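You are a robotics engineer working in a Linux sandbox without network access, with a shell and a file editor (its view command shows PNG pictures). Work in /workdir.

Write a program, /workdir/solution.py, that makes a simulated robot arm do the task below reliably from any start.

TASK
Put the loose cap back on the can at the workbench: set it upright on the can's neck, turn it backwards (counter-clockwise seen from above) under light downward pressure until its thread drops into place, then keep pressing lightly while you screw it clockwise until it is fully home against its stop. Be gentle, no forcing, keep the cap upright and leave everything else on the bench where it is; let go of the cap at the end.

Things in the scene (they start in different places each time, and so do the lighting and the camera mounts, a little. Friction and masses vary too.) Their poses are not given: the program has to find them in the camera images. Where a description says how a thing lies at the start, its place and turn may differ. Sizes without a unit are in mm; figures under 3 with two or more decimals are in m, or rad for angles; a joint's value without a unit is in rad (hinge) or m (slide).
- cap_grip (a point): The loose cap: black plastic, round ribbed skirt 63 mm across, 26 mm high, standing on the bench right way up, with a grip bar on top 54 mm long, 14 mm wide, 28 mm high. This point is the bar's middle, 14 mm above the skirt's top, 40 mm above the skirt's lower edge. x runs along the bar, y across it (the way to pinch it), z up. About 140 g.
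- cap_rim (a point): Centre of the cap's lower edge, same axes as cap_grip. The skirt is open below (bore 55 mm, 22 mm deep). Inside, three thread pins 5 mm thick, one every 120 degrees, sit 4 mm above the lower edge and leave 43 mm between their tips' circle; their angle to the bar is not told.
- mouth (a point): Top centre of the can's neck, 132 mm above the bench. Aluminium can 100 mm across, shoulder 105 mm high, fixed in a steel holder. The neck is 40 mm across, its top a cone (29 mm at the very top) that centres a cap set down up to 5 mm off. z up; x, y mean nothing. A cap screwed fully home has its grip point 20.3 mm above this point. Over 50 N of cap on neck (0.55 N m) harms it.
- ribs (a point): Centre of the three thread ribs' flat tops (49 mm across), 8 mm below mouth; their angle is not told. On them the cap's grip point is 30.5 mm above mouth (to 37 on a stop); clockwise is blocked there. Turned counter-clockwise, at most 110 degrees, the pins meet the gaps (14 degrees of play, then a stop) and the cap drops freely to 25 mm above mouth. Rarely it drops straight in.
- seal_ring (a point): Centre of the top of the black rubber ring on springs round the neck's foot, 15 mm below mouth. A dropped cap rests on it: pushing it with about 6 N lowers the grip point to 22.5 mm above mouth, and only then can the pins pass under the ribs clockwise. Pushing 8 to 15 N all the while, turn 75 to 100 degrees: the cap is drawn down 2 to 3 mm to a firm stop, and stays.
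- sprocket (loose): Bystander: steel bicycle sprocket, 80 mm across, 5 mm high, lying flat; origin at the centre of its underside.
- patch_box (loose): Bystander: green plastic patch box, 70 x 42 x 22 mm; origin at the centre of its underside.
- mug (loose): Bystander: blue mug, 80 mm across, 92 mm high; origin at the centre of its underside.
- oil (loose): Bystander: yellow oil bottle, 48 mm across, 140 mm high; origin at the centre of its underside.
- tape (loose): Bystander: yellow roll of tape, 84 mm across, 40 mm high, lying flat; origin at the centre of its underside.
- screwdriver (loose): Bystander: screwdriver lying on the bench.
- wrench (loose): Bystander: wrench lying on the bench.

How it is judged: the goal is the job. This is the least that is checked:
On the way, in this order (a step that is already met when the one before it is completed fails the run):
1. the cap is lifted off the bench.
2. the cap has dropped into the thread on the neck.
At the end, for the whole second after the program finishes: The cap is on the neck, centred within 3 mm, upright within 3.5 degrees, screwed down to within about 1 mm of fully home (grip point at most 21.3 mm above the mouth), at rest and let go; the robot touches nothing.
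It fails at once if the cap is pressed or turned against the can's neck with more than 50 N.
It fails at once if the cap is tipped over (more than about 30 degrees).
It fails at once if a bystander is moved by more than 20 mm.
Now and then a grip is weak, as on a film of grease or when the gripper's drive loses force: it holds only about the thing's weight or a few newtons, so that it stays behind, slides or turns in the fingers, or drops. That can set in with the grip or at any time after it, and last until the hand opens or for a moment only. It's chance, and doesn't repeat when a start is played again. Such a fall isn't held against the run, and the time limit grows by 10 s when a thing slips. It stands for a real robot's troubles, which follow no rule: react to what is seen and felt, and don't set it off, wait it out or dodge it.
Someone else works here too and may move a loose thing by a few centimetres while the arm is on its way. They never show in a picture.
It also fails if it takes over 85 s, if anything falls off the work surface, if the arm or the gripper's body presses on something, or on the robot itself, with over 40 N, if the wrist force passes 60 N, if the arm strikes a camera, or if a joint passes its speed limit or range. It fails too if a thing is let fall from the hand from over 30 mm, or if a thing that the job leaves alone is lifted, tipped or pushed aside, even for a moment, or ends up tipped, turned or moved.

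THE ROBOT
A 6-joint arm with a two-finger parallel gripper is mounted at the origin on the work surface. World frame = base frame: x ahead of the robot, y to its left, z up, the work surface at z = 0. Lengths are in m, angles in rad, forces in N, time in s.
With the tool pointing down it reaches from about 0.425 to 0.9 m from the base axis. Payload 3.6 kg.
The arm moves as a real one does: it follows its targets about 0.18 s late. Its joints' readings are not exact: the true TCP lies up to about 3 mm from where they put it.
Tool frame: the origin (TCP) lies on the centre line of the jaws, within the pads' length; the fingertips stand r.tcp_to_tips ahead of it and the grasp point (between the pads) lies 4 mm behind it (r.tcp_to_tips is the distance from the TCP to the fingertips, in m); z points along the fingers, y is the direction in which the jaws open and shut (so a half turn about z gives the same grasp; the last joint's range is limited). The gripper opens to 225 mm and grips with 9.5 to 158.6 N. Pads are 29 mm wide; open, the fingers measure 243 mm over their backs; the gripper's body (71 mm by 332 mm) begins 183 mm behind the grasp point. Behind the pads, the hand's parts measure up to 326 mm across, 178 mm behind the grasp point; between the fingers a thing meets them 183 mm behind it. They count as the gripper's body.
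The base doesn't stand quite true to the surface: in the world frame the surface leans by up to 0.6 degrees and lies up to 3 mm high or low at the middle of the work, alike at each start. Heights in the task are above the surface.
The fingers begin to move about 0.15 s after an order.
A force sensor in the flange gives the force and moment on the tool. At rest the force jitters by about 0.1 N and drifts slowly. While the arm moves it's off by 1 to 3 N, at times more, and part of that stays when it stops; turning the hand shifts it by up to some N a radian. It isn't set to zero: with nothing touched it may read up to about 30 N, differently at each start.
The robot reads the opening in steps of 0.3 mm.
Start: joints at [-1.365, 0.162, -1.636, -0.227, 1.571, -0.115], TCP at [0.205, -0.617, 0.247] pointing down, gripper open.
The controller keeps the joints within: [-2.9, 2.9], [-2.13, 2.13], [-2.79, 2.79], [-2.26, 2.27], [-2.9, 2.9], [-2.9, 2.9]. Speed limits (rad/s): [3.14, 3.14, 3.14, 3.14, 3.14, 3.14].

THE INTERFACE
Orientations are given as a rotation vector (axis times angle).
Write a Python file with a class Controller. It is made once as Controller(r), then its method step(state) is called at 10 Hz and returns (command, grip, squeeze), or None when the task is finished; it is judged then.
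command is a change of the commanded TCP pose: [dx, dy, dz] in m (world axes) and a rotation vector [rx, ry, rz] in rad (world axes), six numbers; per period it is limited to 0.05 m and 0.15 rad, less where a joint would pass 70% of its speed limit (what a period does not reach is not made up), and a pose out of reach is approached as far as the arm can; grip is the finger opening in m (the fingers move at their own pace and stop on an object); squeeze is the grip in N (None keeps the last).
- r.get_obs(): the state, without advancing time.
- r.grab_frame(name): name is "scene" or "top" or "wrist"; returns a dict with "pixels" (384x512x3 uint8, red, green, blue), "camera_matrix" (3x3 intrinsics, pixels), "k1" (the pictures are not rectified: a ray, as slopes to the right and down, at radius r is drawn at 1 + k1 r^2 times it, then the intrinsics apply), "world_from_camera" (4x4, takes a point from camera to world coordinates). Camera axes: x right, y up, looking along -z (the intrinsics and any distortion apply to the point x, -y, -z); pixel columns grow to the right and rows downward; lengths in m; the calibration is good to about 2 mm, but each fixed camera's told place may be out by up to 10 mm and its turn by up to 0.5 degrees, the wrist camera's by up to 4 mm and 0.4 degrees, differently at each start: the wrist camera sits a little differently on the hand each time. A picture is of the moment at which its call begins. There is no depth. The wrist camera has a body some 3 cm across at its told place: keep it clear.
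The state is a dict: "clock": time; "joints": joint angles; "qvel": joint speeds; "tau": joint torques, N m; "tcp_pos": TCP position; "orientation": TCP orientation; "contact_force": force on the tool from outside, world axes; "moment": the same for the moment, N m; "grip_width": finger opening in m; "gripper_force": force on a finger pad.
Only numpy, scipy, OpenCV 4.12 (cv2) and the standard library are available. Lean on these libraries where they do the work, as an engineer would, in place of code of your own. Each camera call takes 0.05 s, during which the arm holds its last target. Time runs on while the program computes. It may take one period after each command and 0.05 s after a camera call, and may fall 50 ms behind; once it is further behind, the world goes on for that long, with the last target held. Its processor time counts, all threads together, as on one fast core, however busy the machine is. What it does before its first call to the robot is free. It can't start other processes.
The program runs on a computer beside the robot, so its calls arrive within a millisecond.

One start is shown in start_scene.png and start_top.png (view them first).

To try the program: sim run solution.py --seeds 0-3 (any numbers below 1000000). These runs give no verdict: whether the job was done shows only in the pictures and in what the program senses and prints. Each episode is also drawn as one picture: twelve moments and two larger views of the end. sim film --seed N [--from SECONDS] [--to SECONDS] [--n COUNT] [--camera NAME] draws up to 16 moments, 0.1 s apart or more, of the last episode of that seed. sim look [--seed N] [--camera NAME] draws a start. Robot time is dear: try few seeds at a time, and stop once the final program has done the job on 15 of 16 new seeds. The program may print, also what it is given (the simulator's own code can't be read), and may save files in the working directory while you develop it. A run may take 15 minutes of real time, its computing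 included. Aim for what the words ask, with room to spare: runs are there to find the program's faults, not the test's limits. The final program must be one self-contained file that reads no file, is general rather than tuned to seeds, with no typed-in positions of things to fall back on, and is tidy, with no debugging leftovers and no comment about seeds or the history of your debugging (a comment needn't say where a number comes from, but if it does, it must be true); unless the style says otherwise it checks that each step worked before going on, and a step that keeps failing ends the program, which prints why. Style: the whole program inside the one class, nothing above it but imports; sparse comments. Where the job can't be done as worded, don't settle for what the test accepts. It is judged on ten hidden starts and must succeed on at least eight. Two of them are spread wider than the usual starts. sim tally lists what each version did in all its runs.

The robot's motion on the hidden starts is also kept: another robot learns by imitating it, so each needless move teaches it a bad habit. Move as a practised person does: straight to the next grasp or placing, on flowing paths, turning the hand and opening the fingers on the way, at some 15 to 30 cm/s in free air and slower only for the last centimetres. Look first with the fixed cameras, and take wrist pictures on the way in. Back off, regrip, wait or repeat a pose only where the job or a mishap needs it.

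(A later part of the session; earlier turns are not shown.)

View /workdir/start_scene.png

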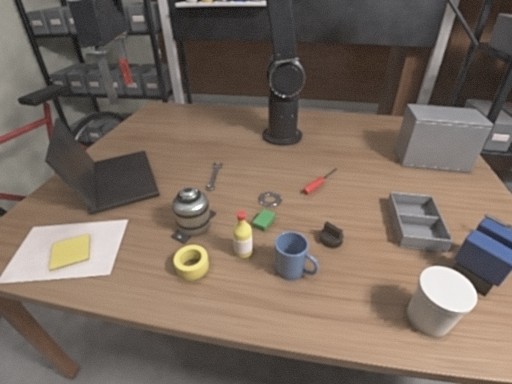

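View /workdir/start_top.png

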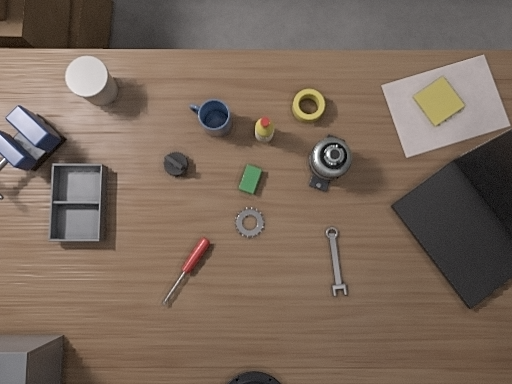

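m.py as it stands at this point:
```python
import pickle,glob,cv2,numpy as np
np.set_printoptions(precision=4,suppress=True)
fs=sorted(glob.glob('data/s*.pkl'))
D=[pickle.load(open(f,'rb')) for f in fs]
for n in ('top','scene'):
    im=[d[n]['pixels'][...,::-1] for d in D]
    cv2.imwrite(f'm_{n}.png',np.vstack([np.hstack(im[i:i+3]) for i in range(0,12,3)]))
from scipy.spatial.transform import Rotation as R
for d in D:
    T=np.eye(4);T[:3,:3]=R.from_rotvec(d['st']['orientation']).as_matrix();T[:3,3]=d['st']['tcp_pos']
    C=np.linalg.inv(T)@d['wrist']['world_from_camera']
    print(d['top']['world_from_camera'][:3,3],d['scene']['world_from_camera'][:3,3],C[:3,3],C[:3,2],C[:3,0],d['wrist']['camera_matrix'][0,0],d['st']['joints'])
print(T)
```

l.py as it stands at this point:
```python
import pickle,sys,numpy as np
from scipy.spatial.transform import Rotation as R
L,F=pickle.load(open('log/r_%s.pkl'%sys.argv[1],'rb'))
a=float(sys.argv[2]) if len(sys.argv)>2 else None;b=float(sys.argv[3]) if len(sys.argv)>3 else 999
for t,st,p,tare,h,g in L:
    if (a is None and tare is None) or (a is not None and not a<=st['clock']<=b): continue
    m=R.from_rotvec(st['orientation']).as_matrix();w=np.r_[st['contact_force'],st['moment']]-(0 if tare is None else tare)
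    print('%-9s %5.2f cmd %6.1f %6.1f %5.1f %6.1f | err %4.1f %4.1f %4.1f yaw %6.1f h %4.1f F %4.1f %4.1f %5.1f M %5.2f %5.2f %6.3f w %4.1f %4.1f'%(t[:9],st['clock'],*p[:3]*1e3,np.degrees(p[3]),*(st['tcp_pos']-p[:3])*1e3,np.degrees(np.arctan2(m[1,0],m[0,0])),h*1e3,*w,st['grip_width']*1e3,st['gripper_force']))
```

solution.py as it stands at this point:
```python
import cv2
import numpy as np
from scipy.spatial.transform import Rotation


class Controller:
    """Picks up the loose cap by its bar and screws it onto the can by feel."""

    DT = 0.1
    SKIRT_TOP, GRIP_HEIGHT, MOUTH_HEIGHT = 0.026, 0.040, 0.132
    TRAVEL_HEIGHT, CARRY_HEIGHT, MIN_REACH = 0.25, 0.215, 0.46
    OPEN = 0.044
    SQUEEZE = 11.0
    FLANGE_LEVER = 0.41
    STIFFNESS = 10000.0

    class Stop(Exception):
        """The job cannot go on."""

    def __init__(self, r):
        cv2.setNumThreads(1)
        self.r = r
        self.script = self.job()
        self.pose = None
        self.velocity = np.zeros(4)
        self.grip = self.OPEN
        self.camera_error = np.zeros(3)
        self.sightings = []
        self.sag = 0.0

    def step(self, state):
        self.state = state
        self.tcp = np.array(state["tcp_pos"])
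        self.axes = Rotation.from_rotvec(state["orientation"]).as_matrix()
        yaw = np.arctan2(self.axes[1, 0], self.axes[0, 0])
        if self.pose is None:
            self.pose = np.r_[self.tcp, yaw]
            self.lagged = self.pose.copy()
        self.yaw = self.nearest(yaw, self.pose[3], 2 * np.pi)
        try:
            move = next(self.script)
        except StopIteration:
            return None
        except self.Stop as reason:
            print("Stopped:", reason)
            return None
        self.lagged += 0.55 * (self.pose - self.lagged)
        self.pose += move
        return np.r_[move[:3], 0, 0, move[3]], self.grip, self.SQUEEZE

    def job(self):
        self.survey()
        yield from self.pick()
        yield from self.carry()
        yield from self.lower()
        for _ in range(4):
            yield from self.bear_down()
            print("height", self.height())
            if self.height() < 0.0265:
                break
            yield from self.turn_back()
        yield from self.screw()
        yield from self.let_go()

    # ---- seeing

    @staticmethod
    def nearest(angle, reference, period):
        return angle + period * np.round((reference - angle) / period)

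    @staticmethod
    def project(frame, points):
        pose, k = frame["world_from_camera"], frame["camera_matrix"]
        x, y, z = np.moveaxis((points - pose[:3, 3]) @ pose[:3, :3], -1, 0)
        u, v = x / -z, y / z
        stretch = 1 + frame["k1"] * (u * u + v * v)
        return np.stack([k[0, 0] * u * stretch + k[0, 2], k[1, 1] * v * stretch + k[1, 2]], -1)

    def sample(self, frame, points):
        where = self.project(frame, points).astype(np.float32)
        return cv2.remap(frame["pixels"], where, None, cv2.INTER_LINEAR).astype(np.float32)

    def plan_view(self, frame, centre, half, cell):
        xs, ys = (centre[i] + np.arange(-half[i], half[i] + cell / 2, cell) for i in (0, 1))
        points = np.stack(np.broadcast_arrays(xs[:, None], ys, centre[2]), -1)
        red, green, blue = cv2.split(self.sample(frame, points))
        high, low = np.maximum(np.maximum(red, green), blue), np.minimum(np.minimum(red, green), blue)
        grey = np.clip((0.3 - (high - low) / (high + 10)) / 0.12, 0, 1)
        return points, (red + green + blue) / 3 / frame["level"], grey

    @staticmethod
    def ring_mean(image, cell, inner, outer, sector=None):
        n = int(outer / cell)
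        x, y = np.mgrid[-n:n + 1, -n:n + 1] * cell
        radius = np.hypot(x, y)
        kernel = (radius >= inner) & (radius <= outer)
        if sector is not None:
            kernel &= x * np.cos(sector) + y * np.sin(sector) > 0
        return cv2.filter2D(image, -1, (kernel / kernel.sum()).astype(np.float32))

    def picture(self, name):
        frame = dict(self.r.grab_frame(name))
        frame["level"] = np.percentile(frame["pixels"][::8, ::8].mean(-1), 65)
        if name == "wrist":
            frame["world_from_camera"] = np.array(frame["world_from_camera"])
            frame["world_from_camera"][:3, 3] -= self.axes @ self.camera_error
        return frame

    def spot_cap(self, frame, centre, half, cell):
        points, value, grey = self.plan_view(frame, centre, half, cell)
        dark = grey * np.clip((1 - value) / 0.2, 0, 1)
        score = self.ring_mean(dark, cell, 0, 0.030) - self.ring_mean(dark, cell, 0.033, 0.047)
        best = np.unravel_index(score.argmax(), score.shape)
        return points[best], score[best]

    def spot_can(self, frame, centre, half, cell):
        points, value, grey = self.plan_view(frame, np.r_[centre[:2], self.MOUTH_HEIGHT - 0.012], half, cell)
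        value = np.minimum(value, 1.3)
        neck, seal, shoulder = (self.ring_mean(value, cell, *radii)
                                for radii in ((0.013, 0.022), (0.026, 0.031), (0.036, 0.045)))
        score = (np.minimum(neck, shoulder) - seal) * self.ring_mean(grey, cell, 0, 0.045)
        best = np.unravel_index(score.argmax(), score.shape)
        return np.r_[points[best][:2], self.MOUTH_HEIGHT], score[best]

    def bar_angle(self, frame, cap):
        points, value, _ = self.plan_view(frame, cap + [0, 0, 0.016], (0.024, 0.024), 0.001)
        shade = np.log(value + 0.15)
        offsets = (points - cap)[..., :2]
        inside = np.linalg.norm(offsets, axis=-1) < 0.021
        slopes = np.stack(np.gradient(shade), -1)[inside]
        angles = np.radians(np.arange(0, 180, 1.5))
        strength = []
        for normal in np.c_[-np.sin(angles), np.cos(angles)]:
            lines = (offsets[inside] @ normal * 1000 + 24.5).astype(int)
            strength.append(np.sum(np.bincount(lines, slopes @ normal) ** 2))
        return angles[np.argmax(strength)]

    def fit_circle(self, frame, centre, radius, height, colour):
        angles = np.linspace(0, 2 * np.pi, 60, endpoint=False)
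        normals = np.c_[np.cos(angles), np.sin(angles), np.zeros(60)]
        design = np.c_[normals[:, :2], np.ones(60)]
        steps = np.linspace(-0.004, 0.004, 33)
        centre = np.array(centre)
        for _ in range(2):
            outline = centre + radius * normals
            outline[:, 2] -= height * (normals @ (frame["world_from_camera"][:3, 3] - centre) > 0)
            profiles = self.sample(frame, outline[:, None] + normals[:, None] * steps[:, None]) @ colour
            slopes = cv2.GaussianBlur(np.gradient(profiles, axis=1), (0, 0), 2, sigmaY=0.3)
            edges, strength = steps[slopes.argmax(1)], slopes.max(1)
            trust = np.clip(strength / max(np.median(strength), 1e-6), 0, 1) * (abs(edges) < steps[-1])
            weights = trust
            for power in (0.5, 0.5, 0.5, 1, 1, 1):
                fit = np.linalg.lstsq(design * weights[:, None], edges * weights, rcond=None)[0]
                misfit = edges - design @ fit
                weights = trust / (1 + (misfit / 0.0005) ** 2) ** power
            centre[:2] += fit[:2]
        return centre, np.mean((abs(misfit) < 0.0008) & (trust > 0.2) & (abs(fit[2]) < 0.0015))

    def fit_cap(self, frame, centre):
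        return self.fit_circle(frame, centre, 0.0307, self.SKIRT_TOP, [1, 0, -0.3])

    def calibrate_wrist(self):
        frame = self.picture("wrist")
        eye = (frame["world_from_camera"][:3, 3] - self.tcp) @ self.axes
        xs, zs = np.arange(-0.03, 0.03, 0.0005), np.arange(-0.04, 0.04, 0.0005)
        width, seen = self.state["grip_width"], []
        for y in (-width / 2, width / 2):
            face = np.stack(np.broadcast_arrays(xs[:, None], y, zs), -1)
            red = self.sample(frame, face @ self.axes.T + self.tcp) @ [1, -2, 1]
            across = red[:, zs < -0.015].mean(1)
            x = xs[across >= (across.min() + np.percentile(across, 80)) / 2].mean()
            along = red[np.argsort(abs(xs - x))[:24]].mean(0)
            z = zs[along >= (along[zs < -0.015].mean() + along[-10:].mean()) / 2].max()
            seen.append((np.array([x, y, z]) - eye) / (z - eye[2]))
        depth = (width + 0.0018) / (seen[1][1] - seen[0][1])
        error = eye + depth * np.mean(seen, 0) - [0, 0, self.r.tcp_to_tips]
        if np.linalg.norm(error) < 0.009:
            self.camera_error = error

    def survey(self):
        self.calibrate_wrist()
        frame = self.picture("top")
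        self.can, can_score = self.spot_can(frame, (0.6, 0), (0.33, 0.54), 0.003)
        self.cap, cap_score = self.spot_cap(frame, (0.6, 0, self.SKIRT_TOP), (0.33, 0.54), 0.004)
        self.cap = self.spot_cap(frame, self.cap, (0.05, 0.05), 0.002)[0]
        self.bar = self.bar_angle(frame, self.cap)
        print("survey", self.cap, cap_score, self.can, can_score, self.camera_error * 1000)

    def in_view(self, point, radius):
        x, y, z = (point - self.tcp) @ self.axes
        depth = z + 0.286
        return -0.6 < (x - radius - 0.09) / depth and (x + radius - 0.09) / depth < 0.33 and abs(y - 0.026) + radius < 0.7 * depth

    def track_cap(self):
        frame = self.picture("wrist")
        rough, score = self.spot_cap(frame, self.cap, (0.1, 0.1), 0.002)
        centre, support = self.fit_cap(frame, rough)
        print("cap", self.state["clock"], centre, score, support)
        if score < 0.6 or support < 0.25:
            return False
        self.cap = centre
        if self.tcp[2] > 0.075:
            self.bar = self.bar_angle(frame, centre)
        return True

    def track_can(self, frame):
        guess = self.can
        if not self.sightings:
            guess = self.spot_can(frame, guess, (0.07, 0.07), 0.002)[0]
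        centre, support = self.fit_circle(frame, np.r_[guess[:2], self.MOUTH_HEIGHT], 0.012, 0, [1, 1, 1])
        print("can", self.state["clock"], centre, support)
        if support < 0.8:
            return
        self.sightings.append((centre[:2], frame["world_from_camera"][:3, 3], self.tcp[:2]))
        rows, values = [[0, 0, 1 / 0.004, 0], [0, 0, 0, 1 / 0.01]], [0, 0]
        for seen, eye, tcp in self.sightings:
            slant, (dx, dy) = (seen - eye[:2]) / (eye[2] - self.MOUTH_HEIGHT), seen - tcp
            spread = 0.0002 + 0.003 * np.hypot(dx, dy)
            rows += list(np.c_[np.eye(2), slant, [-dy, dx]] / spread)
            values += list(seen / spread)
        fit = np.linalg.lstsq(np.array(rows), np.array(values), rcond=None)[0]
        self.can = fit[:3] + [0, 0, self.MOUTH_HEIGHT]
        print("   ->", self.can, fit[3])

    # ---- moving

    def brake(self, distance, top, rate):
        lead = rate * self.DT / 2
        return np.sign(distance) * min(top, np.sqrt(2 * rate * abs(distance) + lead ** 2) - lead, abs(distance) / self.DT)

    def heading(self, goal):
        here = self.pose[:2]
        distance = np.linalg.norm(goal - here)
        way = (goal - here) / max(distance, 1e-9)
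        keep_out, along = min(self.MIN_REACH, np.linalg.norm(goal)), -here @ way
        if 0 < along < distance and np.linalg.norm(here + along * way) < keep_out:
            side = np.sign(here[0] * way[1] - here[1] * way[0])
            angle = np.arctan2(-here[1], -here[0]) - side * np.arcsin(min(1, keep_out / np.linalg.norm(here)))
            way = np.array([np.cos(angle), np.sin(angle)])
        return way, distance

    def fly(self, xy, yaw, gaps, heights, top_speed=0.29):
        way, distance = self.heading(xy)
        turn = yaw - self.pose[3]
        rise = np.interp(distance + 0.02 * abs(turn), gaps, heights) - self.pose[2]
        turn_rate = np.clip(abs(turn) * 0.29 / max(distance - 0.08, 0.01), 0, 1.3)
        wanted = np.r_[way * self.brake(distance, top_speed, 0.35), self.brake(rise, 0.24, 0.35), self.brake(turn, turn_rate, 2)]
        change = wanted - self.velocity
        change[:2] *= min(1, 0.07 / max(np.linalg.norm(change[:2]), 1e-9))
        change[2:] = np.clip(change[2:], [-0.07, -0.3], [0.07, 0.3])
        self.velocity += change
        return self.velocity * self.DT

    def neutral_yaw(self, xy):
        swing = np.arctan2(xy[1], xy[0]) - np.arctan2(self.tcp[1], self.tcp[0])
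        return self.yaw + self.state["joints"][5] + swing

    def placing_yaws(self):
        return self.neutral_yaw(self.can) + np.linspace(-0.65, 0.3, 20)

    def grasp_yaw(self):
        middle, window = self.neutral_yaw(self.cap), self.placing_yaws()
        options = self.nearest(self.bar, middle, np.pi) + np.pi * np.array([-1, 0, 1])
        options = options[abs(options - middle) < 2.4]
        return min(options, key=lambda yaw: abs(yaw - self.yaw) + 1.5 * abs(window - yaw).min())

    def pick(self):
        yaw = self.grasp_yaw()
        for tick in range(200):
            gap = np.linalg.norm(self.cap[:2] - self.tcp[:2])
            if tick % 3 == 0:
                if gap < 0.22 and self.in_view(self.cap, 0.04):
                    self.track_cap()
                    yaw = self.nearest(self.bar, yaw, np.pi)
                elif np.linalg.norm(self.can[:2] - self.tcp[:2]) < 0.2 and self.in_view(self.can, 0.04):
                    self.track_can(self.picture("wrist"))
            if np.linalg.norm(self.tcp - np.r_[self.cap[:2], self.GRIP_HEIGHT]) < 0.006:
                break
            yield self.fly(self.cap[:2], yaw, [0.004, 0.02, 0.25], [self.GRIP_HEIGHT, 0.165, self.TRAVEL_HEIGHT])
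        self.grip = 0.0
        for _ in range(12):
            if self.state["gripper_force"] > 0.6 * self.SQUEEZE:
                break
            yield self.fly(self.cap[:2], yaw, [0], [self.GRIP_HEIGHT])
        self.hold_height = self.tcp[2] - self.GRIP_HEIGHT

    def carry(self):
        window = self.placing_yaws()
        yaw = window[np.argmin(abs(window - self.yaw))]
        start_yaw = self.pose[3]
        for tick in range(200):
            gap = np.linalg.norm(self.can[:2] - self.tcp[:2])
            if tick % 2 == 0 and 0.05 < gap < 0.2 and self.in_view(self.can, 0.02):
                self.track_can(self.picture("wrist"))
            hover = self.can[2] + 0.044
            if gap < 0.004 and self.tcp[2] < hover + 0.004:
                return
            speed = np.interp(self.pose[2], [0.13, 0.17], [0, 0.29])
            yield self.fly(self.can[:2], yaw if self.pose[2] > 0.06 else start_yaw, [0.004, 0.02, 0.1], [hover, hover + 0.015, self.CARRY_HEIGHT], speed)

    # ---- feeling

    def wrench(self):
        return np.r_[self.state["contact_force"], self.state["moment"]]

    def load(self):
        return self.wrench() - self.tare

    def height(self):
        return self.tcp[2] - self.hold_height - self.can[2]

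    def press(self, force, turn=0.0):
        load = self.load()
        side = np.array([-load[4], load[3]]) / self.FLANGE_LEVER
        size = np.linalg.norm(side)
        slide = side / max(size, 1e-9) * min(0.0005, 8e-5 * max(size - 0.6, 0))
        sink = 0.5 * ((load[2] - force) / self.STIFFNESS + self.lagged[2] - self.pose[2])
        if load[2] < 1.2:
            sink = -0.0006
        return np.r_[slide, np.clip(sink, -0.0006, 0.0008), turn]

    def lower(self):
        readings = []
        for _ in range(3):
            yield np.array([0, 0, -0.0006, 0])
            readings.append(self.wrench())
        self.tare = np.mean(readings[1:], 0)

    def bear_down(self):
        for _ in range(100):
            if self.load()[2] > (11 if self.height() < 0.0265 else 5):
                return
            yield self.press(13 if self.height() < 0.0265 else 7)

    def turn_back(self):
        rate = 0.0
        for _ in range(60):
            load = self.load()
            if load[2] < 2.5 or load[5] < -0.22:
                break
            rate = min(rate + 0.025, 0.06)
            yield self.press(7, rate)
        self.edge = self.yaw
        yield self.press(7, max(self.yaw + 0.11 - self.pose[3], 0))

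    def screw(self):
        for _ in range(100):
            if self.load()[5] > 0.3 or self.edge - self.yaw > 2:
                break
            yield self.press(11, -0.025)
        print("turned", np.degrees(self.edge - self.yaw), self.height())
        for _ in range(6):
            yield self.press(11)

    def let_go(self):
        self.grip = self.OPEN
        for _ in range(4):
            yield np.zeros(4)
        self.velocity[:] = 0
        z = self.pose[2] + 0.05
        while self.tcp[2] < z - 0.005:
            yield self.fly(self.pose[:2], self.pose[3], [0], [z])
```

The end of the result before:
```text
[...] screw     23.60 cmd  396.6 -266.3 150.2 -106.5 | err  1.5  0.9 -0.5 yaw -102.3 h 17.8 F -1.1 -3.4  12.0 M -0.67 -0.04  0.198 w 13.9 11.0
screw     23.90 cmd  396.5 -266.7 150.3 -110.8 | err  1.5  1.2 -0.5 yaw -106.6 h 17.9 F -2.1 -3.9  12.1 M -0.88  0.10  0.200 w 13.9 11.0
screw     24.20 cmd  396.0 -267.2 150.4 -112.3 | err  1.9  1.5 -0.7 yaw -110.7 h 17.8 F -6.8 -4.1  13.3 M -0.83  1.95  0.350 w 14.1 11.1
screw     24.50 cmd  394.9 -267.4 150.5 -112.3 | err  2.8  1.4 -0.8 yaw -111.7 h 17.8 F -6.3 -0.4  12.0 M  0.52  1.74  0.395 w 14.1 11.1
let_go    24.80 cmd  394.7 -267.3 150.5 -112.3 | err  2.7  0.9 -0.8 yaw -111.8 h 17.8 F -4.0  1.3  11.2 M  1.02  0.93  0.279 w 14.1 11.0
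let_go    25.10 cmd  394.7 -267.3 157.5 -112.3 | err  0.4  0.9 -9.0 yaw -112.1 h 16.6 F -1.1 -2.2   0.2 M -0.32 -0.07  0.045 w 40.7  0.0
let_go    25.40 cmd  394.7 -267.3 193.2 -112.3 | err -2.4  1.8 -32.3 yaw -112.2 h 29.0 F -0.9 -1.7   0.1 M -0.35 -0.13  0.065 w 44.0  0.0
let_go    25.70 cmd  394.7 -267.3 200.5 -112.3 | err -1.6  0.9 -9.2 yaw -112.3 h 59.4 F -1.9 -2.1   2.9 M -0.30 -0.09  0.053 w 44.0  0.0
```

```bash
cd /workdir; cat > solution.py <<'E'
import cv2
import numpy as np
from scipy.spatial.transform import Rotation


class Controller:
    """Picks up the loose cap by its bar and screws it onto the can by feel.

    The job is a generator that yields one move [dx, dy, dz, dyaw] per period.
    """

    DT = 0.1
    SKIRT_TOP, MOUTH_HEIGHT = 0.026, 0.132  # above the bench
    GRASP, HOLD = 0.012, 0.038  # TCP above the skirt's top and above its lower edge
    HOVER, ON_RIBS, ON_RING, IN_THREAD = 0.043, 0.0305, 0.025, 0.0225  # grip point above the mouth
    TRAVEL_HEIGHT, CARRY_HEIGHT, CLEAR_HEIGHT = 0.25, 0.215, 0.165
    SPEED, MIN_REACH = 0.29, 0.46
    OPEN, BAR_WIDTH = 0.044, 0.014
    SQUEEZE = 11.0  # light, so that the jaws give way below the torque that harms the neck
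    RIGID, SPRUNG = 10000.0, 2500.0  # contact stiffnesses assumed by the force control, N/m
    FLANGE_LEVER = 0.41
    LAST_CLEAR_ROW = 285  # the hand hides the wrist picture below this row

    class Stop(Exception):
        """The job cannot go on."""

    def __init__(self, r):
        cv2.setNumThreads(1)
        self.r = r
        self.script = self.job()
        self.pose = None
        self.velocity = np.zeros(4)
        self.grip = self.OPEN
        self.camera_error = np.zeros(3)
        self.sightings = []
        self.sag = 0.0
        self.regrips = 0
        self.turn_sense = 0.0

    def step(self, state):
        self.state = state
        self.tcp = np.array(state["tcp_pos"])
        self.axes = Rotation.from_rotvec(state["orientation"]).as_matrix()
        yaw = np.arctan2(self.axes[1, 0], self.axes[0, 0])
        if self.pose is None:
            self.pose = np.r_[self.tcp, yaw]
            self.lagged = self.pose.copy()
        self.yaw = self.nearest(yaw, self.pose[3], 2 * np.pi)
        try:
            move = next(self.script)
        except StopIteration:
            return None
        except self.Stop as reason:
            print("Stopped:", reason)
            return None
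        self.lagged += 0.55 * (self.pose - self.lagged)  # where the late arm would be in free air
        self.pose += move
        return np.r_[move[:3], 0, 0, move[3]], self.grip, self.SQUEEZE

    def job(self):
        self.survey()
        for _ in range(4):
            if (yield from self.pick()) and (yield from self.carry()):
                break
            print("The cap is not in the hand; fetching it again.")
        else:
            raise self.Stop("the cap will not stay in the hand")
        yield from self.zero_sensor()
        for _ in range(3):
            yield from self.find_thread()
            if (yield from self.screw()):
                break
            print("The cap did not run in the thread; seating it again.")
        else:
            raise self.Stop("the cap will not screw home")
        yield from self.let_go()
        print("The cap is home.")

    # Seeing

    @staticmethod
    def nearest(angle, reference, period):
        return angle + period * np.round((reference - angle) / period)

    @staticmethod
    def project(frame, points):
        pose, k = frame["world_from_camera"], frame["camera_matrix"]
        x, y, z = np.moveaxis((points - pose[:3, 3]) @ pose[:3, :3], -1, 0)
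        u, v = x / -z, y / z
        stretch = 1 + frame["k1"] * (u * u + v * v)
        return np.stack([k[0, 0] * u * stretch + k[0, 2], k[1, 1] * v * stretch + k[1, 2]], -1)

    def sample(self, frame, points):
        where = self.project(frame, points).astype(np.float32)
        return cv2.remap(frame["pixels"], where, None, cv2.INTER_LINEAR).astype(np.float32)

    def picture(self, name):
        frame = dict(self.r.grab_frame(name))
        if name == "wrist":
            frame["pixels"] = frame["pixels"][:self.LAST_CLEAR_ROW]
            frame["world_from_camera"] = np.array(frame["world_from_camera"])
            frame["world_from_camera"][:3, 3] -= self.axes @ self.camera_error
        frame["level"] = float(np.percentile(frame["pixels"][::8, ::8].mean(-1), 60))
        return frame

    def in_view(self, point, margin):
        u, v = self.project(self.hand_camera, (point - self.tcp) @ self.axes)
        return margin < u < 512 - margin and margin < v < self.LAST_CLEAR_ROW - margin

    def plan_view(self, frame, centre, half, cell):
        """Points of a level grid, with the relative brightness and the greyness seen at each."""
        xs, ys = (centre[i] + np.arange(-half[i], half[i] + cell / 2, cell) for i in (0, 1))
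        points = np.stack(np.broadcast_arrays(xs[:, None], ys, centre[2]), -1)
        red, green, blue = cv2.split(self.sample(frame, points))
        high, low = np.maximum(np.maximum(red, green), blue), np.minimum(np.minimum(red, green), blue)
        grey = np.clip((0.3 - (high - low) / (high + 10)) / 0.12, 0, 1)
        return points, (red + green + blue) / (3 * frame["level"]), grey

    @staticmethod
    def ring_mean(image, cell, inner, outer):
        n = int(outer / cell)
        radius = np.hypot(*np.mgrid[-n:n + 1, -n:n + 1]) * cell
        kernel = (radius >= inner) & (radius <= outer)
        return cv2.filter2D(image, -1, (kernel / kernel.sum()).astype(np.float32))

    def fit_circle(self, frame, centre, radius, depth, colour):
        """Fits the outline of a dark upright cylinder; returns its top's centre and the share that fits."""
        angles = np.linspace(0, 2 * np.pi, 60, endpoint=False)
        normals = np.c_[np.cos(angles), np.sin(angles), np.zeros(60)]
        design = np.c_[normals[:, :2], np.ones(60)]
        steps = np.linspace(-0.004, 0.004, 33)
        centre = np.array(centre)
        for _ in range(2):
            outline = centre + radius * normals
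            outline[:, 2] -= depth * (normals @ (frame["world_from_camera"][:3, 3] - centre) > 0)
            profiles = self.sample(frame, outline[:, None] + normals[:, None] * steps[:, None]) @ colour
            slopes = cv2.GaussianBlur(np.gradient(profiles, axis=1), (0, 0), 2, sigmaY=0.3)
            edges, strength = steps[slopes.argmax(1)], slopes.max(1)
            trust = np.clip(strength / max(np.median(strength), 1e-6), 0, 1) * (abs(edges) < steps[-1])
            weights = trust
            for power in (0.5, 0.5, 0.5, 1, 1, 1):
                fit = np.linalg.lstsq(design * weights[:, None], edges * weights, rcond=None)[0]
                misfit = edges - design @ fit
                weights = trust / (1 + (misfit / 0.0005) ** 2) ** power
            centre[:2] += fit[:2]
        return centre, np.mean((abs(misfit) < 0.001) & (trust > 0.2) & (abs(fit[2]) < 0.002))

    def fit_cap(self, frame, centre):
        return self.fit_circle(frame, centre, 0.0307, self.SKIRT_TOP, [1, 0, -0.3])

    def spot_cap(self, frame, centre, half, cell):
        """Centre of the skirt's top: the roundest lone dark disc of the cap's size, or None."""
        points, value, grey = self.plan_view(frame, centre, half, cell)
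        dark = grey * np.clip((1 - value) / 0.2, 0, 1)
        score = self.ring_mean(dark * (value > 0), cell, 0, 0.030) - self.ring_mean(dark, cell, 0.033, 0.047)
        found, best = None, 0.0
        for _ in range(3):
            _, peak, _, (column, row) = cv2.minMaxLoc(score)
            if peak < 0.55:
                break
            cap, support = self.fit_cap(frame, points[row, column])
            if support > 0.3 and peak + support > best:
                found, best = cap, peak + support
            cv2.circle(score, (column, row), int(0.04 / cell), 0, -1)
        return found

    def spot_can(self, frame, centre, half, cell):
        """Rough place of the mouth, from the black seal between bright neck and shoulder, or None."""
        points, value, grey = self.plan_view(frame, np.r_[centre[:2], self.MOUTH_HEIGHT - 0.012], half, cell)
        neck, seal, shoulder = (self.ring_mean(np.minimum(value, 1.3), cell, *radii)
                                for radii in ((0.013, 0.022), (0.026, 0.031), (0.036, 0.045)))
        score = (np.minimum(neck, shoulder) - seal) * self.ring_mean(grey, cell, 0, 0.045)
        _, peak, _, (column, row) = cv2.minMaxLoc(score)
        return points[row, column, :2] if peak > 0.2 else None

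    def bar_angle(self, frame, cap):
        """The direction along which the edges on top of the cap line up best."""
        points, value, _ = self.plan_view(frame, cap + [0, 0, 0.016], (0.024, 0.024), 0.001)
        offsets = (points - cap)[..., :2]
        inside = np.linalg.norm(offsets, axis=-1) < 0.021
        offsets, slopes = offsets[inside], np.stack(np.gradient(np.log(value + 0.15)), -1)[inside]
        angles = np.radians(np.arange(0, 180, 1.5))
        strength = [np.sum(np.bincount((offsets @ normal * 1000 + 24.5).astype(int), slopes @ normal) ** 2)
                    for normal in np.c_[-np.sin(angles), np.cos(angles)]]
        return angles[np.argmax(strength)]

    def calibrate_wrist(self):
        """Finds how far the wrist camera is off its told place, from the tips of the open red pads."""
        frame = self.picture("wrist")
        hand = np.eye(4)
        hand[:3, :3], hand[:3, 3] = self.axes, self.tcp
        self.hand_camera = dict(frame, world_from_camera=np.linalg.inv(hand) @ frame["world_from_camera"])
        eye = self.hand_camera["world_from_camera"][:3, 3]
        xs, zs = np.arange(-0.03, 0.03, 0.0005), np.arange(-0.04, 0.04, 0.0005)
        width, rays = self.state["grip_width"], []
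        for y in (-width / 2, width / 2):
            red = self.sample(self.hand_camera, np.stack(np.broadcast_arrays(xs[:, None], y, zs), -1)) @ [1, -2, 1]
            across = red[:, zs < -0.015].mean(1)
            x = xs[across >= (across.min() + np.percentile(across, 80)) / 2].mean()
            along = red[np.argsort(abs(xs - x))[:24]].mean(0)
            z = zs[along >= (along[zs < -0.015].mean() + along[-10:].mean()) / 2].max()
            rays.append((np.array([x, y, z]) - eye) / (z - eye[2]))
        depth = (width + 0.0018) / (rays[1][1] - rays[0][1])  # the tips look a little wider apart than the pads
        error = eye + depth * np.mean(rays, 0) - [0, 0, self.r.tcp_to_tips]
        if np.linalg.norm(error) < 0.009:
            self.camera_error = error

    def survey(self):
        self.calibrate_wrist()
        reach = (0.33, 0.57)
        for _ in range(3):
            frame = self.picture("top")
            self.can = self.spot_can(frame, (0.6, 0), reach, 0.003)
            if self.can is not None and self.look_for_cap(frame, (0.6, 0, self.SKIRT_TOP), reach, 0.004):
                return
        raise self.Stop("the top camera does not show both the can and the cap")

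    def look_for_cap(self, frame, centre, half, cell):
        cap = self.spot_cap(frame, centre, half, cell)
        if cap is not None:
            self.cap, self.bar = cap, self.bar_angle(frame, cap)
        return cap is not None

    def track_can(self, frame):
        guess = self.can if self.sightings else self.spot_can(frame, self.can, (0.07, 0.07), 0.002)
        if guess is None:
            return
        centre, support = self.fit_circle(frame, np.r_[guess, self.MOUTH_HEIGHT], 0.012, 0, [1, 1, 1])
        if support < 0.8:
            return
        self.sightings.append((centre[:2], frame["world_from_camera"][:3, 3], self.tcp[:2]))
        # Unknowns: x and y of the mouth, the error of its height and the error of the hand's yaw.
        rows, values = [[0, 0, 1 / 0.004, 0], [0, 0, 0, 1 / 0.01]], [0, 0]
        for seen, eye, tcp in self.sightings:
            slant, (dx, dy) = (seen - eye[:2]) / (eye[2] - self.MOUTH_HEIGHT), seen - tcp
            spread = 0.0002 + 0.003 * np.hypot(dx, dy)
            rows += list(np.c_[np.eye(2), slant, [-dy, dx]] / spread)
            values += list(seen / spread)
        self.can = np.linalg.lstsq(np.array(rows), np.array(values), rcond=None)[0][:2]

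    def watch_sag(self, frame):
        """Notes how far the cap has slid down in the fingers; parallax shifts it towards the camera."""
        fits = [self.fit_cap(frame, self.tcp + self.axes[:, 2] * (self.GRASP + sag)) for sag in (0, 0.009, 0.018)]
        centre, support = max(fits, key=lambda fit: fit[1])
        if support > 0.42:
            x, _, z = (centre - self.tcp) @ self.axes
            eye = self.hand_camera["world_from_camera"][:3, 3]
            sag = z - self.GRASP + x * (z - eye[2]) / eye[0]
            self.sag = min(sag, 0.022) if sag > 0.007 else 0.0

    # Moving in free air

    def brake(self, distance, top, rate):
        lead, left = rate * self.DT / 2, abs(distance)
        return np.sign(distance) * min(top, np.sqrt(2 * rate * left + lead ** 2) - lead, left / self.DT)

    def heading(self, goal):
        """Straight for the goal, but skirting the zone near the base that the tool cannot reach."""
        here = self.pose[:2]
        distance = np.linalg.norm(goal - here)
        way = (goal - here) / max(distance, 1e-9)
        keep_out, along = min(self.MIN_REACH, np.linalg.norm(goal)), -here @ way
        if 0 < along < distance and np.linalg.norm(here + along * way) < keep_out:
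            side = np.sign(here[0] * way[1] - here[1] * way[0])
            angle = np.arctan2(-here[1], -here[0]) - side * np.arcsin(min(1, keep_out / np.linalg.norm(here)))
            way = np.array([np.cos(angle), np.sin(angle)])
        return way, distance

    def fly(self, xy, yaw, gaps, heights, speed=SPEED):
        """One period's move towards xy and yaw, at a height given as a function of the gap still to go."""
        way, distance = self.heading(xy)
        turn = yaw - self.pose[3]
        rise = np.interp(distance + 0.02 * abs(turn), gaps, heights) - self.pose[2]
        turn_rate = min(abs(turn) * self.SPEED / max(distance - 0.08, 0.01), 1.3)
        change = np.r_[way * self.brake(distance, speed, 0.35), self.brake(rise, 0.24, 0.35),
                       self.brake(turn, turn_rate, 2)] - self.velocity
        change[:2] *= min(1, 0.07 / max(np.linalg.norm(change[:2]), 1e-9))
        change[2:] = np.clip(change[2:], [-0.07, -0.3], [0.07, 0.3])
        self.velocity += change
        return self.velocity * self.DT

    def neutral_yaw(self, xy):
        """The yaw that puts the last joint in the middle of its range when the hand is over xy."""
        swing = np.arctan2(xy[1], xy[0]) - np.arctan2(self.tcp[1], self.tcp[0])
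        return self.yaw + self.state["joints"][5] + swing

    def placing_yaw(self, yaw):
        """The nearest yaw that leaves the last joint room for both the turn back and the screwing."""
        middle = self.neutral_yaw(self.can)
        return np.clip(yaw, middle - 0.7, middle + 0.3)

    def grasp_yaw(self):
        middle = self.neutral_yaw(self.cap)
        options = self.nearest(self.bar, middle, np.pi) + np.pi * np.array([-1, 0, 1])
        return min(options[abs(options - middle) < 2.3],
                   key=lambda yaw: abs(yaw - self.yaw) + 1.5 * abs(self.placing_yaw(yaw) - yaw))

    def gap_to(self, xy):
        return np.linalg.norm(xy[:2] - self.tcp[:2])

    def can_in_sight(self):
        return 0.05 < self.gap_to(self.can) < 0.2 and self.in_view(np.r_[self.can, self.MOUTH_HEIGHT], 20)

    def pick(self):
        self.grip, self.sag = self.OPEN, 0.0
        yaw, seen, misses = self.grasp_yaw(), False, 0
        for tick in range(250):
            level = self.cap[2] + self.GRASP
            if seen and np.linalg.norm(self.tcp - np.r_[self.cap[:2], level]) < 0.007:
                return (yield from self.close(lambda: self.fly(self.cap[:2], yaw, [0], [level])))
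            if tick % 3 == 0 and self.tcp[2] > level + 0.02:
                if self.gap_to(self.cap) < 0.2 and self.in_view(self.cap, 35):
                    half, cell = (0.09, 0.002) if misses < 2 else (0.24, 0.003)
                    if self.look_for_cap(self.picture("wrist"), self.cap, (half, half), cell):
                        seen, misses, yaw = True, 0, self.grasp_yaw() if misses else self.nearest(self.bar, yaw, np.pi)
                    elif self.tcp[2] > level + 0.06:
                        seen, misses = False, misses + 1
                    if misses == 6:
                        self.look_for_cap(self.picture("top"), (0.6, 0, self.SKIRT_TOP), (0.33, 0.57), 0.004)
                    if misses == 12:
                        raise self.Stop("the cap is nowhere to be seen standing upright")
                elif self.can_in_sight():
                    self.track_can(self.picture("wrist"))
            clear = max(self.CLEAR_HEIGHT, level + 0.04)
            heights = [level, clear] if seen else [clear + 0.03] * 2
            yield self.fly(self.cap[:2], yaw, [0.004, 0.02, 0.25], heights + [self.TRAVEL_HEIGHT])
        raise self.Stop("the arm does not reach the cap")

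    def close(self, settle):
        """Shuts the fingers; True if they hold the bar."""
        self.grip = 0.0
        for _ in range(9):
            yield settle()
            self.held_width = self.state["grip_width"]
            if not self.weak() and abs(self.held_width - self.BAR_WIDTH) < 0.0006:
                self.bench_force = self.wrench()[2]
                return True
        return abs(self.held_width - self.BAR_WIDTH) < 0.002 and not self.weak()

    def carry(self):
        grasp_yaw, yaw = self.pose[3], self.placing_yaw(self.pose[3])
        for tick in range(200):
            if self.state["grip_width"] < 0.009:
                over_can = self.gap_to(self.can) < 0.02
                self.cap = np.r_[self.tcp[:2], self.MOUTH_HEIGHT + self.ON_RIBS - 0.014 if over_can else self.SKIRT_TOP]
                self.bar = self.yaw
                return False
            if tick % 3 == 0 and self.tcp[2] > 0.1 and 0.04 < self.gap_to(self.can) < 0.2:
                frame = self.picture("wrist")
                self.watch_sag(frame)
                if self.can_in_sight():
                    self.track_can(frame)
            hover = self.level(self.HOVER) + self.sag
            goal, heights = self.can, [hover, hover + 0.015, self.CARRY_HEIGHT + self.sag]
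            if self.sightings and self.gap_to(self.can) < 0.003 and abs(self.tcp[2] - hover) < 0.005:
                return True
            if not self.sightings and self.gap_to(self.can) < 0.12:
                # The fingers hide the mouth: pass to the side from which the camera sees it.
                goal, heights = self.can - 0.08 * self.axes[:2, 1], heights[-1:] * 3
            yield self.fly(goal, yaw if self.pose[2] > 0.06 else grasp_yaw, [0.004, 0.02, 0.1], heights,
                           np.interp(self.pose[2], [0.13, 0.17], [0, self.SPEED]))
        raise self.Stop("the can's mouth was not found or not reached")

    # Working by feel

    def wrench(self):
        return np.r_[self.state["contact_force"], self.state["moment"]]

    def load(self):
        return self.wrench() - self.tare

    def level(self, height):
        """The TCP's z for a height of the grip point above the mouth."""
        return self.MOUTH_HEIGHT + height + self.GRASP - 0.014

    def weak(self):
        return self.state["gripper_force"] < 0.6 * self.SQUEEZE

    def pried(self):
        """The angle by which the bar has turned in the jaws, forcing them apart."""
        return max(self.state["grip_width"] - self.held_width, 0) / 0.025

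    def press(self, force, turn=0.0, stiffness=RIGID, centring=True):
        """One period's move that pushes down with this force and yields to side loads."""
        load = self.load()
        side = np.array([-load[4], load[3]]) / self.FLANGE_LEVER  # the moments drift less than the side forces
        size = np.linalg.norm(side)
        slide = centring * side / max(size, 1e-9) * np.clip(8e-5 * (size - 1.2), 0, 0.0005)
        rise = 0.5 * ((load[2] - force) / stiffness + self.lagged[2] - self.pose[2])
        rise = -0.0008 if load[2] < 1.5 else np.clip(rise, -0.0006, 0.0008)
        if turn:
            self.turn_sense = np.sign(turn)
        return np.r_[slide, rise, turn]

    def zero_sensor(self):
        for _ in range(4):
            readings = []
            for _ in range(3):
                yield np.array([0, 0, -0.0006, 0])
                readings.append(self.wrench())
            self.tare = np.mean(readings[1:], 0)
            if self.tare[2] < self.bench_force + 5:
                return
            self.sag += 0.006  # it touches already, so it hangs lower than it seemed
            for _ in range(4):
                yield np.array([0, 0, 0.0025, 0])
        raise self.Stop("the cap meets something above the neck")

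    def bear_down(self):
        """Lowers the cap until it bears; True if what it bears on gives like the sprung seal ring."""
        touched, trail = None, []
        for _ in range(90):
            force, z = self.load()[2], self.tcp[2]
            if force > 8.5:
                if len(trail) < 3:
                    return False
                heights, forces = np.transpose(trail)
                return np.ptp(heights) > 0.0015 and 600 < -np.polyfit(heights, forces, 1)[0] < 3500
            if z < self.level(0.006):
                break
            touched = (touched or z) if force > 2 else None
            if force > 4:
                trail.append((z, force))
            yield self.press(11.5, stiffness=self.SPRUNG if touched and touched - z > 0.0007 else self.RIGID)
        raise self.Stop("the cap does not come to bear on the neck")

    def turn_back(self):
        """Turns counter-clockwise until the support goes; True if it runs against the stop instead."""
        rate, start, torque = 0.0, self.pose[3], self.load()[5]
        while self.load()[2] > 2.5 and not self.weak():
            if self.pried() > 0.025 or self.load()[5] < min(torque, 0) - 0.33:
                blocked = self.load()[5] < min(torque, 0) - 0.2
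                back = self.yaw - self.pried() - 0.08 * blocked - self.pose[3]
                for _ in range(3):
                    yield self.press(7, back / 3)
                return blocked
            if self.pose[3] - start > 2.35 or self.state["joints"][5] < -2.7:
                raise self.Stop("the cap does not drop into the thread")
            rate = min(rate + 0.025, 0.065)
            yield self.press(7, rate)
        if not self.weak():
            yield self.press(7, max(self.yaw + 0.125 - self.pose[3], 0))  # to the middle of the gap
        return False

    def find_thread(self):
        in_gap = False
        for _ in range(10):
            sprung = yield from self.bear_down()
            slid = self.tcp[2] < self.level(0.017 if sprung or in_gap else 0.026)
            if slid or self.sag or self.weak() or self.pried() > 0.04:
                yield from self.regrip(self.ON_RING if sprung or in_gap else self.ON_RIBS)
            elif sprung or in_gap:
                return
            else:
                in_gap = yield from self.turn_back()
        raise self.Stop("the cap does not settle on the seal ring")

    def ease_off(self):
        for _ in range(12):
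            if self.load()[2] < 4:
                return
            yield np.array([0, 0, 0.0007, 0])

    def regrip(self, height):
        """Takes a fresh hold of the cap, which stands on the neck meanwhile."""
        self.regrips += 1
        if self.regrips > 5:
            raise self.Stop("the cap keeps slipping in the fingers")
        print("The cap slipped in the fingers; taking a fresh hold.")
        yield from self.ease_off()
        yaw = self.yaw - self.turn_sense * self.pried()
        self.grip, self.sag = 0.03, 0.0
        for tick in range(30):
            rise = self.level(height) - self.pose[2]
            if self.state["grip_width"] < 0.024 and rise < 0 or self.load()[2] > 4.5:
                rise = max(rise, 0)
            move = np.clip([0, 0, rise, yaw - self.pose[3]], [0, 0, -0.0012, -0.08], [0, 0, 0.002, 0.08])
            if self.state["grip_width"] > 0.027 and abs(move).max() < 1e-4:
                break
            yield move
        if not (yield from self.close(lambda: np.zeros(4))) and self.state["grip_width"] < 0.009:
            raise self.Stop("the cap is no longer between the fingers")

    def screw(self):
        """Turns clockwise under pressure; True once the firm stop is felt where it belongs."""
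        start, floor = self.pose[3], self.tcp[2] - 0.005
        rate, torques, blocked = 0.0, [], 0
        for _ in range(250):
            force, torque = self.load()[[2, 5]]
            turned = start - self.yaw - self.pried()
            stepped = len(torques) > 7 and torque > np.median(torques[-8:-2]) + 0.08
            if not self.weak() and (stepped and turned > 1.2 or self.pried() > 0.025 and torque > 0.22):
                blocked += 1
                if blocked < 2:
                    yield self.press(11, centring=False)
                    continue
                if turned > 1.2:
                    return True
                break
            if turned > 2.05 or self.state["joints"][5] > 2.75:
                break
            if self.weak() or self.pried() > 0.04 or self.tcp[2] < floor:
                yield from self.regrip(self.IN_THREAD)
                rate, torques, floor = 0.0, [], self.tcp[2] - 0.009
                continue
            blocked = 0
            if force > (7 if rate else 8.5):
                rate = min(rate + 0.025, np.interp(start - self.pose[3], [1.15, 1.4], [0.08, 0.028]))
                torques.append(torque)
            else:
                rate, torques = 0.0, []
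            yield self.press(11.5, -rate, self.SPRUNG if force < 10 else self.RIGID, centring=turned < 1.3)
        while self.pose[3] < start - 1e-3:
            yield self.press(9, min(start - self.pose[3], 0.05))
        yield from self.ease_off()
        return False

    def let_go(self):
        self.grip = self.OPEN
        yield np.array([0, 0, 0.0005, self.yaw - self.pose[3]])
        for _ in range(15):
            if self.state["grip_width"] > self.BAR_WIDTH + 0.002:
                break
            yield np.array([0, 0, 0.0003, 0])
        else:
            raise self.Stop("the fingers do not open")
        self.velocity[:] = 0
        top = self.pose[2] + 0.045
        for _ in range(20):
            if self.tcp[2] > top - 0.005:
                return
            yield self.fly(self.pose[:2], self.pose[3], [0], [top])
E
sed -i 's/s.height() if hasattr(s,.tare.) else 0/st["tcp_pos"][2]-s.level(0)/' wrap.txt
cat > off.py <<'E'
import pickle,glob,time,numpy as np
from solution import Controller
np.set_printoptions(precision=4,suppress=True,linewidth=200)
class R:
    tcp_to_tips=.008
    def __init__(s,d):s.d=d
    def grab_frame(s,n):return s.d[n]
class C(Controller):
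    def fit_cap(s,f,c):
        o=super().fit_cap(f,c);s.o.append((c[:2].round(3).tolist(),round(float(o[1]),2)));return o
for f in sorted(glob.glob('data/s*.pkl')):
    d=pickle.load(open(f,'rb'));c=C(R(d));c.o=[];t=time.process_time();c.step(d['st']);print(c.can,c.cap,'%.0f'%np.degrees(c.bar),c.camera_error*1e3,'%.2f'%(time.process_time()-t),c.o)
E
OMP_NUM_THREADS=1 python3 off.py
```

```text
[ 0.408 -0.261] [0.6634 0.2032 0.026 ] 144 [-3.2573  1.925   1.2923] 0.26 [([0.662, 0.202], 0.77), ([0.466, 0.506], 0.35), ([0.606, 0.51], 0.23)]
[ 0.486 -0.192] [0.461  0.3203 0.026 ] 88 [-3.3109  3.0494  1.3316] 0.26 [([0.462, 0.322], 0.63), ([0.442, 0.502], 0.17), ([0.582, 0.502], 0.2)]
[0.648 0.27 ] [ 0.5685 -0.323   0.026 ] 135 [-2.6587 -2.3822  1.8691] 0.25 [([0.566, -0.322], 0.72), ([0.458, 0.506], 0.27), ([0.618, 0.226], 0.33)]
[ 0.579 -0.258] [0.4466 0.3335 0.026 ] 62 [-2.21   -2.1292 -0.7049] 0.23 [([0.446, 0.334], 0.68), ([0.526, -0.234], 0.3), ([0.586, 0.438], 0.25)]
[0.498 0.255] [ 0.4766 -0.0592  0.026 ] 148 [-2.596   1.0978 -0.9204] 0.23 [([0.474, -0.058], 0.68), ([0.466, 0.506], 0.18), ([0.606, 0.506], 0.23)]
[ 0.543 -0.255] [0.4692 0.1467 0.026 ] 176 [-0.3047  0.2607 -2.1554] 0.23 [([0.47, 0.146], 0.77), ([0.454, 0.498], 0.18), ([0.602, 0.498], 0.28)]
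[0.633 0.081] [ 0.6501 -0.1111  0.026 ] 90 [0.4047 0.5297 2.2924] 0.23 [([0.65, -0.11], 0.63), ([0.454, 0.502], 0.23), ([0.598, 0.502], 0.28)]
[ 0.486 -0.201] [0.5707 0.1635 0.026 ] 99 [2.8618 1.6448 1.3986] 0.21 [([0.57, 0.162], 0.62)]
[ 0.537 -0.252] [0.5501 0.3236 0.026 ] 12 [-1.1355 -0.0191 -1.0632] 0.23 [([0.55, 0.326], 0.47), ([0.45, 0.502], 0.25), ([0.542, -0.194], 0.33)]
[0.417 0.213] [ 0.5241 -0.112   0.026 ] 135 [-0.5869  1.9595 -3.248 ] 0.23 [([0.522, -0.11], 0.57), ([0.462, 0.166], 0.23)]
[0.522 0.258] [ 0.5646 -0.2616  0.026 ] 135 [-1.3899 -0.0196 -0.5588] 0.23 [([0.562, -0.258], 0.53), ([0.458, 0.498], 0.28), ([0.534, 0.198], 0.22)]
[ 0.633 -0.093] [0.6093 0.1127 0.026 ] 128 [ 0.1388  2.8839 -0.7726] 0.23 [([0.61, 0.114], 0.67), ([0.466, 0.51], 0.23), ([0.83, 0.398], 0.37)]
```

```bash
cd /workdir; sed -i 's/found, best = None, 0.0/found, best = None, 1.15/' solution.py
cat > s.py <<'E'
import pickle,sys,numpy as np,itertools
from scipy.spatial.transform import Rotation as R
for n in sys.argv[1:]:
    L,F=pickle.load(open('log/r_%s.pkl'%n,'rb'));out=[]
    for t,g in itertools.groupby(L,key=lambda x:x[0]):
        g=list(g);s='%s %.1f'%(t,g[0][1]['clock'])
        if g[0][3] is not None and t in('bear_down','turn_back','screw','let_go'):
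            w=np.array([np.r_[x[1]['contact_force'],x[1]['moment']]-x[3] for x in g])
            s+=' [h%.1f yaw%+.0f F%.0f S%.1f T%.2f]'%(g[-1][4]*1e3,np.degrees(g[-1][2][3]-g[0][2][3]),w[:,2].max(),np.hypot(w[:,3],w[:,4]).max()/.41,w[np.abs(w[:,5]).argmax(),5])
        out.append(s)
    print(n,' | '.join(out))
E
cat > dev.sh <<'E'
cat solution.py ${2:-wrap.txt} > dev.py; sim run dev.py --seeds $1 > out.txt; grep -v drawn out.txt | sed 's/(forces.*limit)//' | while read l; do case "$l" in LOG*) python3 s.py ${l#LOG };; printed:) ;; *) echo "$l";; esac; done; grep drawn out.txt | head -1
E
bash dev.sh 0-5
```

```text
seed 0: ran (20.75 s)
peaks : {'wrist_N': 14.34, 'joint_speed': 0.3}
The cap slipped in the fingers; taking a fresh hold.
The cap is home.
19748 pick 0.0 | close 3.8 | carry 4.2 | zero_sensor 6.8 | bear_down 7.2 [h30.8 yaw+0 F8 S1.9 T0.02] | turn_back 8.8 [h30.6 yaw+44 F12 S2.9 T-0.12] | bear_down 10.2 [h21.3 yaw+0 F8 S3.7 T-0.07] | ease_off 12.4 | regrip 13.7 | close 13.9 | bear_down 14.3 [h25.0 yaw+0 F8 S4.0 T0.06] | screw 15.8 [h23.5 yaw-90 F12 S4.2 T0.43] | let_go 18.6 [h58.6 yaw+0 F15 S3.3 T0.43] |  19.4
seed 1: ran (21.15 s)
peaks : {'wrist_N': 16.44, 'joint_speed': 0.25}
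The cap slipped in the fingers; taking a fresh hold.
The cap is home.
19752 pick 0.0 | close 5.2 | carry 5.7 | zero_sensor 9.3 | bear_down 9.7 [h21.9 yaw+0 F8 S6.1 T0.30] | ease_off 13.6 | regrip 14.8 | close 15.1 | bear_down 15.4 [h27.4 yaw+0 F8 S7.1 T0.19] | screw 16.8 [h25.3 yaw-80 F17 S5.2 T0.48] | let_go 18.9 [h61.1 yaw+0 F17 S2.7 T0.50] |  19.9
seed 2: ran (18.25 s)
peaks : {'wrist_N': 12.92, 'joint_speed': 0.25}; upsets: ['cap was moved 19 mm at 3.8 s']
The cap is home.
19753 pick 0.0 | close 5.2 | carry 5.7 | zero_sensor 8.9 | bear_down 9.2 [h29.2 yaw+0 F8 S1.5 T0.03] | turn_back 11.2 [h29.0 yaw+12 F12 S2.4 T-0.08] | bear_down 11.7 [h19.7 yaw+0 F8 S3.1 T0.05] | screw 13.4 [h17.8 yaw-87 F12 S4.9 T0.33] | let_go 16.1 [h53.1 yaw+0 F12 S5.9 T0.38] |  16.9
seed 3: ran (20.05 s)
peaks : {'wrist_N': 11.68, 'joint_speed': 0.29}; upsets: ['cap was moved 25 mm at 2.8 s']
The cap is home.
19751 pick 0.0 | close 4.8 | carry 5.2 | zero_sensor 8.2 | bear_down 8.6 [h31.1 yaw+0 F7 S4.1 T0.11] | turn_back 10.6 [h30.9 yaw+89 F10 S3.2 T-0.13] | bear_down 13.2 [h21.7 yaw+0 F8 S2.1 T-0.11] | screw 14.9 [h19.7 yaw-92 F14 S4.1 T0.26] | let_go 17.9 [h55.9 yaw+0 F11 S5.8 T0.35] |  18.8
seed 4: ran (16.0 s)
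peaks : {'wrist_N': 19.13, 'joint_speed': 0.31}
The cap is home.
22095 pick 0.0 | close 4.3 | carry 4.8 | zero_sensor 8.2 | bear_down 8.5 [h21.1 yaw+0 F8 S2.1 T0.04] | screw 11.8 [h19.3 yaw-77 F18 S4.7 T0.46] | let_go 13.8 [h57.2 yaw+0 F20 S4.5 T0.47] |  14.7
seed 5: ran (18.45 s)
peaks : {'wrist_N': 12.0, 'joint_speed': 0.25}
The cap is home.
22098 pick 0.0 | close 5.0 | carry 5.5 | zero_sensor 8.2 | bear_down 8.6 [h30.5 yaw+0 F5 S1.0 T0.02] | turn_back 10.2 [h30.3 yaw+37 F9 S1.9 T0.36] | bear_down 11.4 [h20.6 yaw+0 F8 S3.5 T0.55] | screw 13.4 [h19.0 yaw-90 F13 S4.7 T0.59] | let_go 16.2 [h54.9 yaw+0 F11 S4.4 T0.21] |  17.1
6 run
seed 0 drawn, picture: /workdir/pics/film_24_0.png
```

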